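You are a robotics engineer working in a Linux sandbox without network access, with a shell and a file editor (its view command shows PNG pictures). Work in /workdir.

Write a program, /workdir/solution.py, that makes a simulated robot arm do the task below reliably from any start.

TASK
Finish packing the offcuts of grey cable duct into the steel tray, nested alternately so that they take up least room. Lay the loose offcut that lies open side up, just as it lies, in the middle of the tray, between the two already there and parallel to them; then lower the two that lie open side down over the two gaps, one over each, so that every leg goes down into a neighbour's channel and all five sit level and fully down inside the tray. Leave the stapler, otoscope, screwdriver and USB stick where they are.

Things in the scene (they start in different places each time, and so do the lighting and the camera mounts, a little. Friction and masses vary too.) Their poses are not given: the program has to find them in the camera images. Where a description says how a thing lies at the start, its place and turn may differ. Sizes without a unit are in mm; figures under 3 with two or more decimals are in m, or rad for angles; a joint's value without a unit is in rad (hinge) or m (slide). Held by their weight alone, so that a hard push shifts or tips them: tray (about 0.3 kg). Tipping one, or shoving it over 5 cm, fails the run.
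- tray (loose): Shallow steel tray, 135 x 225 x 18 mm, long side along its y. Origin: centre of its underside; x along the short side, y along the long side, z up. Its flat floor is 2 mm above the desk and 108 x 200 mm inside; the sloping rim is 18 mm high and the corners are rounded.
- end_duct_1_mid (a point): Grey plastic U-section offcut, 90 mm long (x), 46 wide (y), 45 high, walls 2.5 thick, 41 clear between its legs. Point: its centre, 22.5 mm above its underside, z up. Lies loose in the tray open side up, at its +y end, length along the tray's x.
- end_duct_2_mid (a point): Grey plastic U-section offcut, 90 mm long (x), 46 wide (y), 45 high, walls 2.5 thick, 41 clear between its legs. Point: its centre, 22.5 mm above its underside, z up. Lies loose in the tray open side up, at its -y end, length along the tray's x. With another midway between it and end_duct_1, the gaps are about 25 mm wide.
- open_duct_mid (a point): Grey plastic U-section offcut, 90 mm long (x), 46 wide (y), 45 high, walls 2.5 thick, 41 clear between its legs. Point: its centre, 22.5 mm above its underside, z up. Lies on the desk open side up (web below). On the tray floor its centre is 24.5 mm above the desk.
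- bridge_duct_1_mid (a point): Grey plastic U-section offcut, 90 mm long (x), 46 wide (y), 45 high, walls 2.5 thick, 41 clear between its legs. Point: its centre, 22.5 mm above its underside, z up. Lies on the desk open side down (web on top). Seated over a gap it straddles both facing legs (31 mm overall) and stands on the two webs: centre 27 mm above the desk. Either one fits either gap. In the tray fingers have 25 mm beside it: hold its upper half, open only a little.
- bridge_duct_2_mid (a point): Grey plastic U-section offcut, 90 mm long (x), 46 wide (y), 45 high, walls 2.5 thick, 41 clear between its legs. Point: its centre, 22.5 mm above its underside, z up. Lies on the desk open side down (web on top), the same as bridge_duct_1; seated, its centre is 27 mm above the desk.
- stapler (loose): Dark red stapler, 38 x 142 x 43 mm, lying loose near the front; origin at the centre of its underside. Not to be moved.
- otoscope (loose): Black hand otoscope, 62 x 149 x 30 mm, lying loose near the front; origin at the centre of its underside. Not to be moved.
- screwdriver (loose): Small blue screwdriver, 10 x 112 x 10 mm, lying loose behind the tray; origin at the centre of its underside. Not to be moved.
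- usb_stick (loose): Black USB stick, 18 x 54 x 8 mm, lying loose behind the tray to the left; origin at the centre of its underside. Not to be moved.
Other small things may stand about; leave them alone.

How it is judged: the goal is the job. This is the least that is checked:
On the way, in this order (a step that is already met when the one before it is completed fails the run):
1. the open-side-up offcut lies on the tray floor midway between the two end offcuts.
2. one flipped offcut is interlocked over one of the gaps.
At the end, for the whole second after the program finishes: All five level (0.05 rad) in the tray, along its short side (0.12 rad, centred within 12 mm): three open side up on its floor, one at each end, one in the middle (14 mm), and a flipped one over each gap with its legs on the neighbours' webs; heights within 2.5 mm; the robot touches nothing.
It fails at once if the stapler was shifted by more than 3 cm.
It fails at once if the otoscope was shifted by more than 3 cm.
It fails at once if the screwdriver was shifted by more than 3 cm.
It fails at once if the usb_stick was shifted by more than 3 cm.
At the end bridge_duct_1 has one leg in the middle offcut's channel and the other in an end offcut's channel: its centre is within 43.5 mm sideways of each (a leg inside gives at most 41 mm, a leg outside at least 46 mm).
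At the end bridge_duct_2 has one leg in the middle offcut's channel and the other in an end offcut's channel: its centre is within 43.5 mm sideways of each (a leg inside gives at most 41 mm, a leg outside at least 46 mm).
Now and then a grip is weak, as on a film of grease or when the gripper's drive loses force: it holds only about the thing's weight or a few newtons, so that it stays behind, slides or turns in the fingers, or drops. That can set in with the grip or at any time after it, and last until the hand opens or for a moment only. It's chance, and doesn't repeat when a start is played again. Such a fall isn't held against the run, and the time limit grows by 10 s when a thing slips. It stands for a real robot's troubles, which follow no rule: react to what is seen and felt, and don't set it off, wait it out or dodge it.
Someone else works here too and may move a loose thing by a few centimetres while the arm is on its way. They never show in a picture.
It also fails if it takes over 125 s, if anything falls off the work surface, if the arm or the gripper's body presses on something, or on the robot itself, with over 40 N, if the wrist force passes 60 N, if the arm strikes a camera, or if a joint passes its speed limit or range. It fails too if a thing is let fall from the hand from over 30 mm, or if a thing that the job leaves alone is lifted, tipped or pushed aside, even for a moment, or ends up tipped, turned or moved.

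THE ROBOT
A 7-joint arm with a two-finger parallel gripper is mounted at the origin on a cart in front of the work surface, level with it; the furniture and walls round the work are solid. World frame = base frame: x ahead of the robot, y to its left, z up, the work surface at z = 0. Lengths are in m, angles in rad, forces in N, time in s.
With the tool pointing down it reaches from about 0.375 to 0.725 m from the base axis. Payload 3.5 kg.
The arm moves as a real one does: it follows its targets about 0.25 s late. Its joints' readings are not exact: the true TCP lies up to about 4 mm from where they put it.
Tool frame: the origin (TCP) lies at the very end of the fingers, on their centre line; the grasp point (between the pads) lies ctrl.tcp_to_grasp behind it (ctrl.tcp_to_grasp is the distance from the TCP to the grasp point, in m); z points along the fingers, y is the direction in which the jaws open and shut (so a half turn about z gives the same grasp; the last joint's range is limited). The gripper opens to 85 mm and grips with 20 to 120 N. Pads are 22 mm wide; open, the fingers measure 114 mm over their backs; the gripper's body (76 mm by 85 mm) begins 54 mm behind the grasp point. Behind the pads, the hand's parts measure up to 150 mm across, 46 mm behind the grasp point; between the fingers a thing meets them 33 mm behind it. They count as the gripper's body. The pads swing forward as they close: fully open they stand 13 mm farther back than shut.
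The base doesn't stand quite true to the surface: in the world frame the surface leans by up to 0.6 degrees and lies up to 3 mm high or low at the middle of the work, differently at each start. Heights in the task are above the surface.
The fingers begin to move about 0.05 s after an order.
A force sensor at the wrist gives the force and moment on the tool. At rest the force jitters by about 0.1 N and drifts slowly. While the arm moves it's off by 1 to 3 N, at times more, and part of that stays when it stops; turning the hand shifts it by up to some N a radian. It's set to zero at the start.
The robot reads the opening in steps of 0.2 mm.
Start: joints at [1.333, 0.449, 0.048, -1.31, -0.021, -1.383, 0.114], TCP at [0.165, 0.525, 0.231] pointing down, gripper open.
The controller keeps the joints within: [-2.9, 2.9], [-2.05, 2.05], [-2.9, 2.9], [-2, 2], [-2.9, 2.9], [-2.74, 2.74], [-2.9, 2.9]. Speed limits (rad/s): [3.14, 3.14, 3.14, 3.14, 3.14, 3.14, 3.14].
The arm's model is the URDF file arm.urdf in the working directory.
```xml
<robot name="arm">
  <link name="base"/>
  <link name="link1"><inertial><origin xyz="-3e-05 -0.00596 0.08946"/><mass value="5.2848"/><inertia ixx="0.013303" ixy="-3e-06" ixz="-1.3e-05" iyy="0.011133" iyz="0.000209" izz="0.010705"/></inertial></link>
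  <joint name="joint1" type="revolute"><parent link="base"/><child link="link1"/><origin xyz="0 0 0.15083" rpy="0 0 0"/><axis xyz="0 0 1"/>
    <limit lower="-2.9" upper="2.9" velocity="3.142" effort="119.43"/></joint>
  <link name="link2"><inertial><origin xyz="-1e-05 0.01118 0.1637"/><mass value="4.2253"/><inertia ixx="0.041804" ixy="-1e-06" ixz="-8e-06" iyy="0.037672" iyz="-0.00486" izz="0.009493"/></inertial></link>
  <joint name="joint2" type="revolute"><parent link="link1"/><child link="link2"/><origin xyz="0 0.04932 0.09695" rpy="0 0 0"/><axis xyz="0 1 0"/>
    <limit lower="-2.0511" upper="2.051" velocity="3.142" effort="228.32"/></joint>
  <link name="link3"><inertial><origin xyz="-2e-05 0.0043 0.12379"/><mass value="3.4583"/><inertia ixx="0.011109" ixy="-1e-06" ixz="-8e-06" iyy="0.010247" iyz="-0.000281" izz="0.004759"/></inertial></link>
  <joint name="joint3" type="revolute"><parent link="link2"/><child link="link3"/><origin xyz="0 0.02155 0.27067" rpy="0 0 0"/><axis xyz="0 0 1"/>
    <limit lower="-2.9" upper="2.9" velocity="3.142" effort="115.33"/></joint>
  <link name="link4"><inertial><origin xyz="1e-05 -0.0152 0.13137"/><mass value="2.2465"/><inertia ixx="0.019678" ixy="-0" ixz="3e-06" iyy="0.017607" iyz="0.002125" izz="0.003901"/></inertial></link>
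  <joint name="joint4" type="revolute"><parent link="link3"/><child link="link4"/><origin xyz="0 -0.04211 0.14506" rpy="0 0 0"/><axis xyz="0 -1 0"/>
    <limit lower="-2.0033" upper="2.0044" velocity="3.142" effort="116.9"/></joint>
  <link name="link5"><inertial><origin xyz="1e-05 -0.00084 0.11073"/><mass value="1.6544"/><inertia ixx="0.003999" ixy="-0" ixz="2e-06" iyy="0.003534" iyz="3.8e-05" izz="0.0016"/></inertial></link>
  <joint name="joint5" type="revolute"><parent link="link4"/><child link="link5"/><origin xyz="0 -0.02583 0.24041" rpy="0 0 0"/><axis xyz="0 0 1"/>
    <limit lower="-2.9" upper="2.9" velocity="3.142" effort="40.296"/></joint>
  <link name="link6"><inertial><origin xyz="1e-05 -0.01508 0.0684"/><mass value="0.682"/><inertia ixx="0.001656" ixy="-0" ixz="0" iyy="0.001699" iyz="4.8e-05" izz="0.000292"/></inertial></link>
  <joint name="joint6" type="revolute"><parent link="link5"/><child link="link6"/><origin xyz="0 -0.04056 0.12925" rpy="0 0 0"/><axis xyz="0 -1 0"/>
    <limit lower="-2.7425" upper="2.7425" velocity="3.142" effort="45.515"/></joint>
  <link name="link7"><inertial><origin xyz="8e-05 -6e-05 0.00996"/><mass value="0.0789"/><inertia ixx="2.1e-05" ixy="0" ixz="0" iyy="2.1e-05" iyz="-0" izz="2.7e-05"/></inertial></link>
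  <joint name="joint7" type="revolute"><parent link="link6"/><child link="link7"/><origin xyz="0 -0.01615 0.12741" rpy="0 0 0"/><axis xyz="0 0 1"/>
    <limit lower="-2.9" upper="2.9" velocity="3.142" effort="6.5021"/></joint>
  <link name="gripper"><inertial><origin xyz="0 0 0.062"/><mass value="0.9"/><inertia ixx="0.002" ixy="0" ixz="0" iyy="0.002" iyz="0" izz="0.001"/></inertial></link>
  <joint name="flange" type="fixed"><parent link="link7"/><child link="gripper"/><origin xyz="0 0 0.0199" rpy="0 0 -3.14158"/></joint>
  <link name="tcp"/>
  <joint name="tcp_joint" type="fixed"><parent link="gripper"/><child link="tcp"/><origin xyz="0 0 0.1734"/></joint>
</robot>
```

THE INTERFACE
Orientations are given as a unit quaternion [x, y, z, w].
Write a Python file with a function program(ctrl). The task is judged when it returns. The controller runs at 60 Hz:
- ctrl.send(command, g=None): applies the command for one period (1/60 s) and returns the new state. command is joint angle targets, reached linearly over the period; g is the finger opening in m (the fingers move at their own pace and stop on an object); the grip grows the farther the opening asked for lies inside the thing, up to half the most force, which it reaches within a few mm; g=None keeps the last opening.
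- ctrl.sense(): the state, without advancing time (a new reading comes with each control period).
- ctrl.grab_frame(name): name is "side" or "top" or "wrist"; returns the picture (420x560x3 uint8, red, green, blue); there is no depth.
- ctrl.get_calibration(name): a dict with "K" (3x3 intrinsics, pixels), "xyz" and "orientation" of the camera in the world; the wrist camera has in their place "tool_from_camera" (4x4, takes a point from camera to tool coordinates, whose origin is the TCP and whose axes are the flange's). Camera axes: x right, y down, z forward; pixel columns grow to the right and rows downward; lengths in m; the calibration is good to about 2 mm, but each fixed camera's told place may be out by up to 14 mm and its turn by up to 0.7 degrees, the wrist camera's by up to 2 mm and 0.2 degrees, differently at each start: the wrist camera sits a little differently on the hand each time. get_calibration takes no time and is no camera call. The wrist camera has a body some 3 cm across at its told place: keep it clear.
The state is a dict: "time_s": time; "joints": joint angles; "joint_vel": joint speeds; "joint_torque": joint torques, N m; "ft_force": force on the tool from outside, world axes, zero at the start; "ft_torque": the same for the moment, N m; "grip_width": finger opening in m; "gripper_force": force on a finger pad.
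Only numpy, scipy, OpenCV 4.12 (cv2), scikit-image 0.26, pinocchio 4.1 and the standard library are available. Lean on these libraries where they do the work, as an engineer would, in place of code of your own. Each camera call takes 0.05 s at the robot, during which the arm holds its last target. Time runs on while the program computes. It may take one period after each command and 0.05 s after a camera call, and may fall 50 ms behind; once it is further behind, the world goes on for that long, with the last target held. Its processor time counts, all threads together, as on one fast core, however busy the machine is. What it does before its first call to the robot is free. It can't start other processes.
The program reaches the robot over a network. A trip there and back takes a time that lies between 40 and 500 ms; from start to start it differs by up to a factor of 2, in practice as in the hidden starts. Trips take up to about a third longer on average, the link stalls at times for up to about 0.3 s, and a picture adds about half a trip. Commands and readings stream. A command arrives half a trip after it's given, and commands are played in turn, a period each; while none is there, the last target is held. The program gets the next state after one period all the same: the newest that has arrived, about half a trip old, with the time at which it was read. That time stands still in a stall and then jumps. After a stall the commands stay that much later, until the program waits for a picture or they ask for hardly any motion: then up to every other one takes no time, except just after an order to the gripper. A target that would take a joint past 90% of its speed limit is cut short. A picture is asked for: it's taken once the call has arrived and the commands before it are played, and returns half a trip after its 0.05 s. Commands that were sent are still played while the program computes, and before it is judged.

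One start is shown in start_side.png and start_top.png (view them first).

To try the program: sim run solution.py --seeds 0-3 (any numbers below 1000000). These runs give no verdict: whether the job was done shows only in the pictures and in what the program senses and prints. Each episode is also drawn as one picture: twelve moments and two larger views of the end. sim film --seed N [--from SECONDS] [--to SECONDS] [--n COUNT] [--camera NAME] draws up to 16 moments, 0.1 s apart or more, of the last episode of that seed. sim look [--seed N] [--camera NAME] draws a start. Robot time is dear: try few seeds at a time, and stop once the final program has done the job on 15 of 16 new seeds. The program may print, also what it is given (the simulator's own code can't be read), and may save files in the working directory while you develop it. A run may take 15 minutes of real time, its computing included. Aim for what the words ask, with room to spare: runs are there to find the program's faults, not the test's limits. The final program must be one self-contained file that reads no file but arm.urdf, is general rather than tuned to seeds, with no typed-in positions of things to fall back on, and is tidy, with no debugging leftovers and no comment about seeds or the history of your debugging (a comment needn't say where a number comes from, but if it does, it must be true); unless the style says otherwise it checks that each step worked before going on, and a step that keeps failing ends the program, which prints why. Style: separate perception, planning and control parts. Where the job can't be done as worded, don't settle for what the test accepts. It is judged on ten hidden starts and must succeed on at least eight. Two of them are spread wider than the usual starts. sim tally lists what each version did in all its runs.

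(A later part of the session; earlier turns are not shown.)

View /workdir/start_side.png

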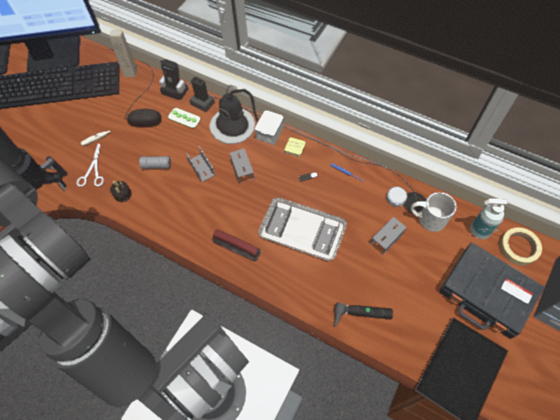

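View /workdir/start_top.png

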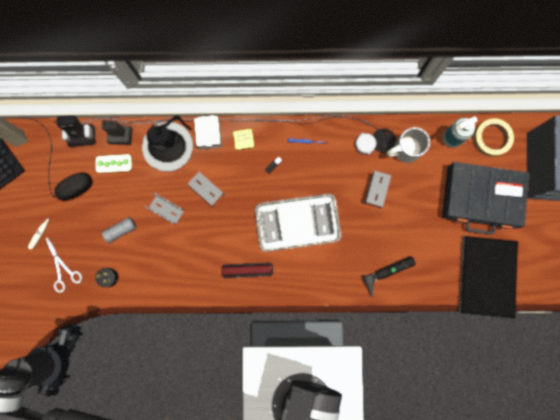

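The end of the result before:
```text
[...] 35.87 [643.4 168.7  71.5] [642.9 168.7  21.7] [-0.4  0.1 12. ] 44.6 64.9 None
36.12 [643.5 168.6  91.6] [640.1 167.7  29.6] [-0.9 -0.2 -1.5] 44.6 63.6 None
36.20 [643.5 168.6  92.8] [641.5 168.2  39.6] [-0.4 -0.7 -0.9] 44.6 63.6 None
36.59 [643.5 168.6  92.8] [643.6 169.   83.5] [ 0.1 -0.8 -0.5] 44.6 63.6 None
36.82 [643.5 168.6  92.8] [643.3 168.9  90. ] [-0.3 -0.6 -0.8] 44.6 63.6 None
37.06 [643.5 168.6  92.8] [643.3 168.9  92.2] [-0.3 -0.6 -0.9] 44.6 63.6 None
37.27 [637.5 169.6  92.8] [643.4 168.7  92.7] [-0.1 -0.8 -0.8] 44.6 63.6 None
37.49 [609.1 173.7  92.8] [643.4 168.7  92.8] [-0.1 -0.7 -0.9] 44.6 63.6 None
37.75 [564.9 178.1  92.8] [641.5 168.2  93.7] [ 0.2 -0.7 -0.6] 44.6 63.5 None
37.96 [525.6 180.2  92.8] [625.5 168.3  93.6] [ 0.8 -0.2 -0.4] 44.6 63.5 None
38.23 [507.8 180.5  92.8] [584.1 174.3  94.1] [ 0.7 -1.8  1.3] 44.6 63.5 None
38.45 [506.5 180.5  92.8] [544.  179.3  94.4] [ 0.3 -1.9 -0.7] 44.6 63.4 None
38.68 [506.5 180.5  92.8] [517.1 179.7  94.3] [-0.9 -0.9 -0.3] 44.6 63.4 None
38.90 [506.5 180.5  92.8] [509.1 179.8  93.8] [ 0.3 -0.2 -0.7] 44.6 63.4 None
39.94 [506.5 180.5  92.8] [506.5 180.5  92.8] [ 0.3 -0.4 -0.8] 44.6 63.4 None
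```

```bash
cd /workdir; cat > dev/rows.py <<'E'
import pickle,sys,numpy as np
np.set_printoptions(precision=1,suppress=True,linewidth=200)
for name in sys.argv[1:]:
  R=pickle.load(open('dev/rec/%s.pkl'%name,'rb'));print(name)
  for i in range(len(R['views'])):
    F=[f for f in R['fits'] if f[0]==i];T=[f for f in F if f[1]=='tray']
    if T: print(i,'H' if any(f[1]=='hand' for f in F) else ' ','%.1f %.2f'%(T[0][3][2,3]*1e3,T[0][4]),*['| %d %s z%.1f %.2f'%(n,(np.linalg.inv(T[0][3])@p)[:2,3]*1e3,p[2,3]*1e3,s) for _,t,n,p,s in F if t=='row'])
E
python dev/rows.py 33327 31728 32364 30283
cat > dev/drop.py <<'E'

_line=Job.line_up; DR={'seat':None,'n':0,'done':set()}
_kin=Kinematics()
def line_up(self,place):
    if roll_for(place) not in DR['done'] or (place in GAPS and len(self.row)==4 and 'last' not in DR['done']):
        DR['done'].add(roll_for(place))
        if len(self.row)==4: DR['done'].add('last')
        DR['seat']=seat_for(place,self.tray,self.row); DR['d']=DISTS[len(self.row)-2]
    return _line(self,place)
Job.line_up=line_up
def HOOK(q,g):
    if DR['seat'] is not None and distance(_kin.forward(q),DR['seat'])<DR['d']:
        DR['seat']=None; DR['n']=24
    if DR['n']>0:
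        DR['n']-=1
        if DR['n']==12: print('DROP'); return .05
        if DR['n']==0: return .04
    return g
E
(cat dev/run.py dev/drop.py; echo "DISTS=[.05,.05,.09]") > dev/run_drop.py; sim run dev/run_drop.py --seeds 3
```

```text
33327
0   3.7 0.96 | -2 [  1.  -71.6] z24.1 0.87 | 2 [-1.2 71.1] z24.9 0.73
5 H 3.6 0.88 | -2 [  0.7 -72.2] z24.5 0.80 | 2 [-1.5 70.7] z24.7 0.73
6   3.2 0.96 | -2 [  1.  -72.1] z24.1 0.85 | 2 [-1.3 70.7] z24.3 0.80 | 0 [ 0.5 -0.9] z24.9 0.84
9 H 3.1 0.95 | -2 [  1.1 -70.9] z28.0 0.73 | 2 [-1.7 70.8] z24.3 0.72 | 0 [ 0.2 -0.7] z25.1 0.78
10   3.1 0.96 | -2 [  0.9 -72.2] z24.1 0.86 | 2 [-1.2 71. ] z23.9 0.86 | 0 [ 0.5 -0.9] z24.8 0.87 | 1 [-0.7 34.9] z26.9 0.87
13 H 3.1 0.87 | -2 [  1.6 -71.3] z31.9 0.73 | 2 [-1.7 72.1] z23.9 0.80 | 0 [ 0.2 -0.7] z25.1 0.66 | 1 [-0.8 35.1] z27.2 0.78
14   3.2 0.96 | -2 [  0.9 -70.5] z32.0 0.59 | 2 [-1.4 71.1] z23.6 0.82 | 0 [ 0.5 -1. ] z24.8 0.89 | 1 [-0.8 34.7] z26.9 0.87 | -1 [  2.4 -34.6] z30.7 0.73
31728
0   -0.1 0.95 | -2 [ -0.4 -71.6] z20.9 0.86 | 2 [ 0.3 70.4] z23.1 0.85
3 H -0.2 0.94 | -2 [ -0.8 -71.8] z20.7 0.83 | 2 [ 0.1 70.7] z22.9 0.78
4   -0.2 0.95 | -2 [ -0.4 -71.5] z21.1 0.87 | 2 [ 0.4 70.5] z23.3 0.87 | 0 [-0.5 -0.2] z21.8 0.74
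7 H -0.2 0.93 | -2 [ -0.6 -71.5] z21.4 0.79 | 2 [ 0.1 70.8] z23.3 0.71 | 0 [-0.4 -0.7] z21.8 0.76
8   -0.2 0.95 | -2 [ -0.4 -71.4] z21.0 0.87 | 2 [ 0.4 70.9] z23.1 0.85 | 0 [-0.3 -0.7] z22.1 0.76 | 1 [ 0.1 35.7] z24.8 0.80
11 H -0.2 0.94 | -2 [ -0.7 -71.4] z21.4 0.72 | 2 [ 0.2 71.4] z23.3 0.85 | 0 [-0.8 -0.2] z21.8 0.71 | 1 [-0.2 36.2] z24.8 0.85
12 H -0.2 0.94 | -2 [ -0.6 -71.2] z21.4 0.75 | 2 [ 0.1 71.5] z23.3 0.83 | 0 [-0.8  0. ] z21.5 0.72 | 1 [-0.2 36.1] z25.1 0.84
13   -0.3 0.96 | -2 [ -0.4 -71.3] z21.3 0.82 | 2 [ 0.5 70.9] z23.1 0.87 | 0 [-0.1 -0.2] z21.8 0.82 | 1 [ 0.2 35.9] z24.8 0.83 | -1 [ -0.4 -35.2] z24.2 0.85
32364
0   1.3 0.95 | -2 [  2.3 -72.6] z23.3 0.85 | 2 [-1.7 71.5] z25.7 0.82
3 H 1.4 0.94 | -2 [  2.1 -72.6] z23.3 0.80 | 2 [-2.1 71.8] z25.5 0.81
4   1.4 0.96 | -2 [  2.3 -72.4] z22.8 0.85 | 2 [-1.7 71.7] z25.6 0.86 | 0 [ 0.2 -0.4] z24.4 0.76
7 H 1.4 0.93 | -2 [  1.9 -72.6] z22.8 0.67 | 2 [-2.1 72. ] z25.9 0.77 | 0 [-0.3 -0.4] z24.1 0.68
8   1.4 0.96 | -2 [  2.3 -72.7] z22.4 0.79 | 2 [-1.9 71.9] z25.5 0.84 | 0 [ 0.2 -0.2] z24.1 0.82 | -1 [  1.  -36.7] z25.9 0.83
13 H 1.4 0.95 | -2 [  1.8 -73. ] z22.3 0.73 | 2 [-2.1 72. ] z25.2 0.65 | 0 [-0.1  0.2] z24.4 0.65 | -1 [  0.7 -36.3] z25.9 0.84
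14   1.3 0.95 | -2 [  2.3 -72.5] z22.5 0.79 | 2 [-1.6 72.5] z25.0 0.83 | 0 [ 0.1 -0.2] z24.1 0.82 | -1 [  1.1 -36.5] z26.1 0.84 | 1 [-0.1 35.8] z27.1 0.81
30283
0   -1.9 0.95 | -2 [  3.6 -71.3] z19.5 0.87 | 2 [-2.8 72.2] z21.9 0.83
3 H -2.0 0.94 | -2 [  3.1 -71.4] z19.3 0.80 | 2 [-3.3 72.2] z21.6 0.79
4   -2.1 0.95 | -2 [  3.3 -71.1] z19.4 0.87 | 2 [-3.4 72.5] z21.5 0.80 | 0 [0.  0.1] z20.5 0.77
7 H -2.1 0.95 | -2 [  3.2 -71.3] z19.4 0.78 | 2 [-3.4 72.6] z21.2 0.61 | 0 [-0.3  0.2] z20.2 0.74
8   -2.1 0.96 | -2 [  3.4 -71.2] z19.5 0.87 | 2 [-3.2 72.9] z20.9 0.84 | 0 [ 0.1 -0.1] z19.8 0.87 | 1 [-1.4 36. ] z22.9 0.86
11 H -2.1 0.94 | -2 [  3.1 -71.3] z19.5 0.75 | 2 [-3.6 73.1] z20.6 0.83 | 0 [-0.2  0.2] z20.1 0.63 | 1 [-1.2 35.8] z23.2 0.86
12   -2.1 0.96 | -2 [  3.4 -71.2] z19.5 0.83 | 2 [-3.2 73.2] z20.3 0.87 | 0 [ 0.2 -0.1] z19.8 0.85 | 1 [-1.3 36. ] z22.8 0.87 | -1 [  1.7 -36.4] z22.3 0.85
seed 3: ran (50.21 s, 4.81 s of it while the program computed)
  peaks (forces smoothed over 0.04 s; joint_speed as a share of its limit): {'wrist_N': 12.16, 'joint_speed': 0.5}; upsets: ['open_duct was moved 25 mm at 2.1 s']
  printed:
    dev/rec/32387.pkl
          7.65 locate 0 [420.  237.   20.3] [ 0.005  0.001 -1.179] 0.77
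          9.6333 pregrasp 0 [419.1 238.   19.6] [ 0.009  0.    -1.178] 0.0
    DROP
      17.8 s  place 0: the offcut slipped from the fingers
          20.0667 inseat 0 [511.5 -44.3  20.8] [ 0.    -0.     0.062] 0.15
          20.0667 level 0 [515.5 -68.   26.1] [ 0.004 -0.     0.051] 0.35
          20.0667 rolled 0 [527.7 -23.6  26.3] [-1.569  0.072  0.091] 0.52
          20.0667 leaning 0 [538.2  -9.2  72. ] [-0.742 -0.045 -0.02 ] 0.52
          20.0667 locate 0 [538.2  -9.2  72. ] [-0.742 -0.045 -0.02 ] 0.52
      24.6 s  place 0: the offcut is not where it was expected
          28.4917 level 0 [470.  504.7  16.1] [ 0.001 -0.    -1.078] 0.3
          28.4917 rolled 0 [470.6 502.1  23.6] [-1.569  0.097 -1.053] 0.53
          28.4917 leaning 0 [450.8 486.   65.2] [ 0.761  0.094 -1.053] 0.44
          28.4917 locate 0 [470.6 502.1  23.6] [-1.569  0.097 -1.053] 0.53
      32.6 s  place 0: the offcut is not where it was expected
          36.4417 level 0 [470.  504.7  15.9] [ 0.001 -0.    -1.079] 0.31
          36.4417 rolled 0 [459.9 496.1  22.6] [-1.571  0.097 -1.048] 0.46
          36.4417 leaning 0 [479.  505.   38.7] [-0.538  0.098 -1.064] 0.46
          36.4417 locate 0 [459.9 496.1  22.6] [-1.571  0.097 -1.048] 0.46
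      40.2 s  place 0: the offcut is not where it was expected
          44.175 level 0 [470.  504.8  15.8] [ 0.001 -0.    -1.079] 0.31
          44.175 rolled 0 [459.8 496.   23.3] [ 1.571  0.097 -1.048] 0.48
          44.175 leaning 0 [479.  504.9  39.6] [-0.539  0.097 -1.061] 0.45
          44.175 locate 0 [459.8 496.   23.3] [ 1.571  0.097 -1.048] 0.48
      48.1 s  place 0: the offcut is not where it was expected
      48.1 s  stopped: place 0 cannot be filled: the offcut is not where it was expected
seed 3 drawn, picture: /workdir/pics/film_13_3.png
1 run
```

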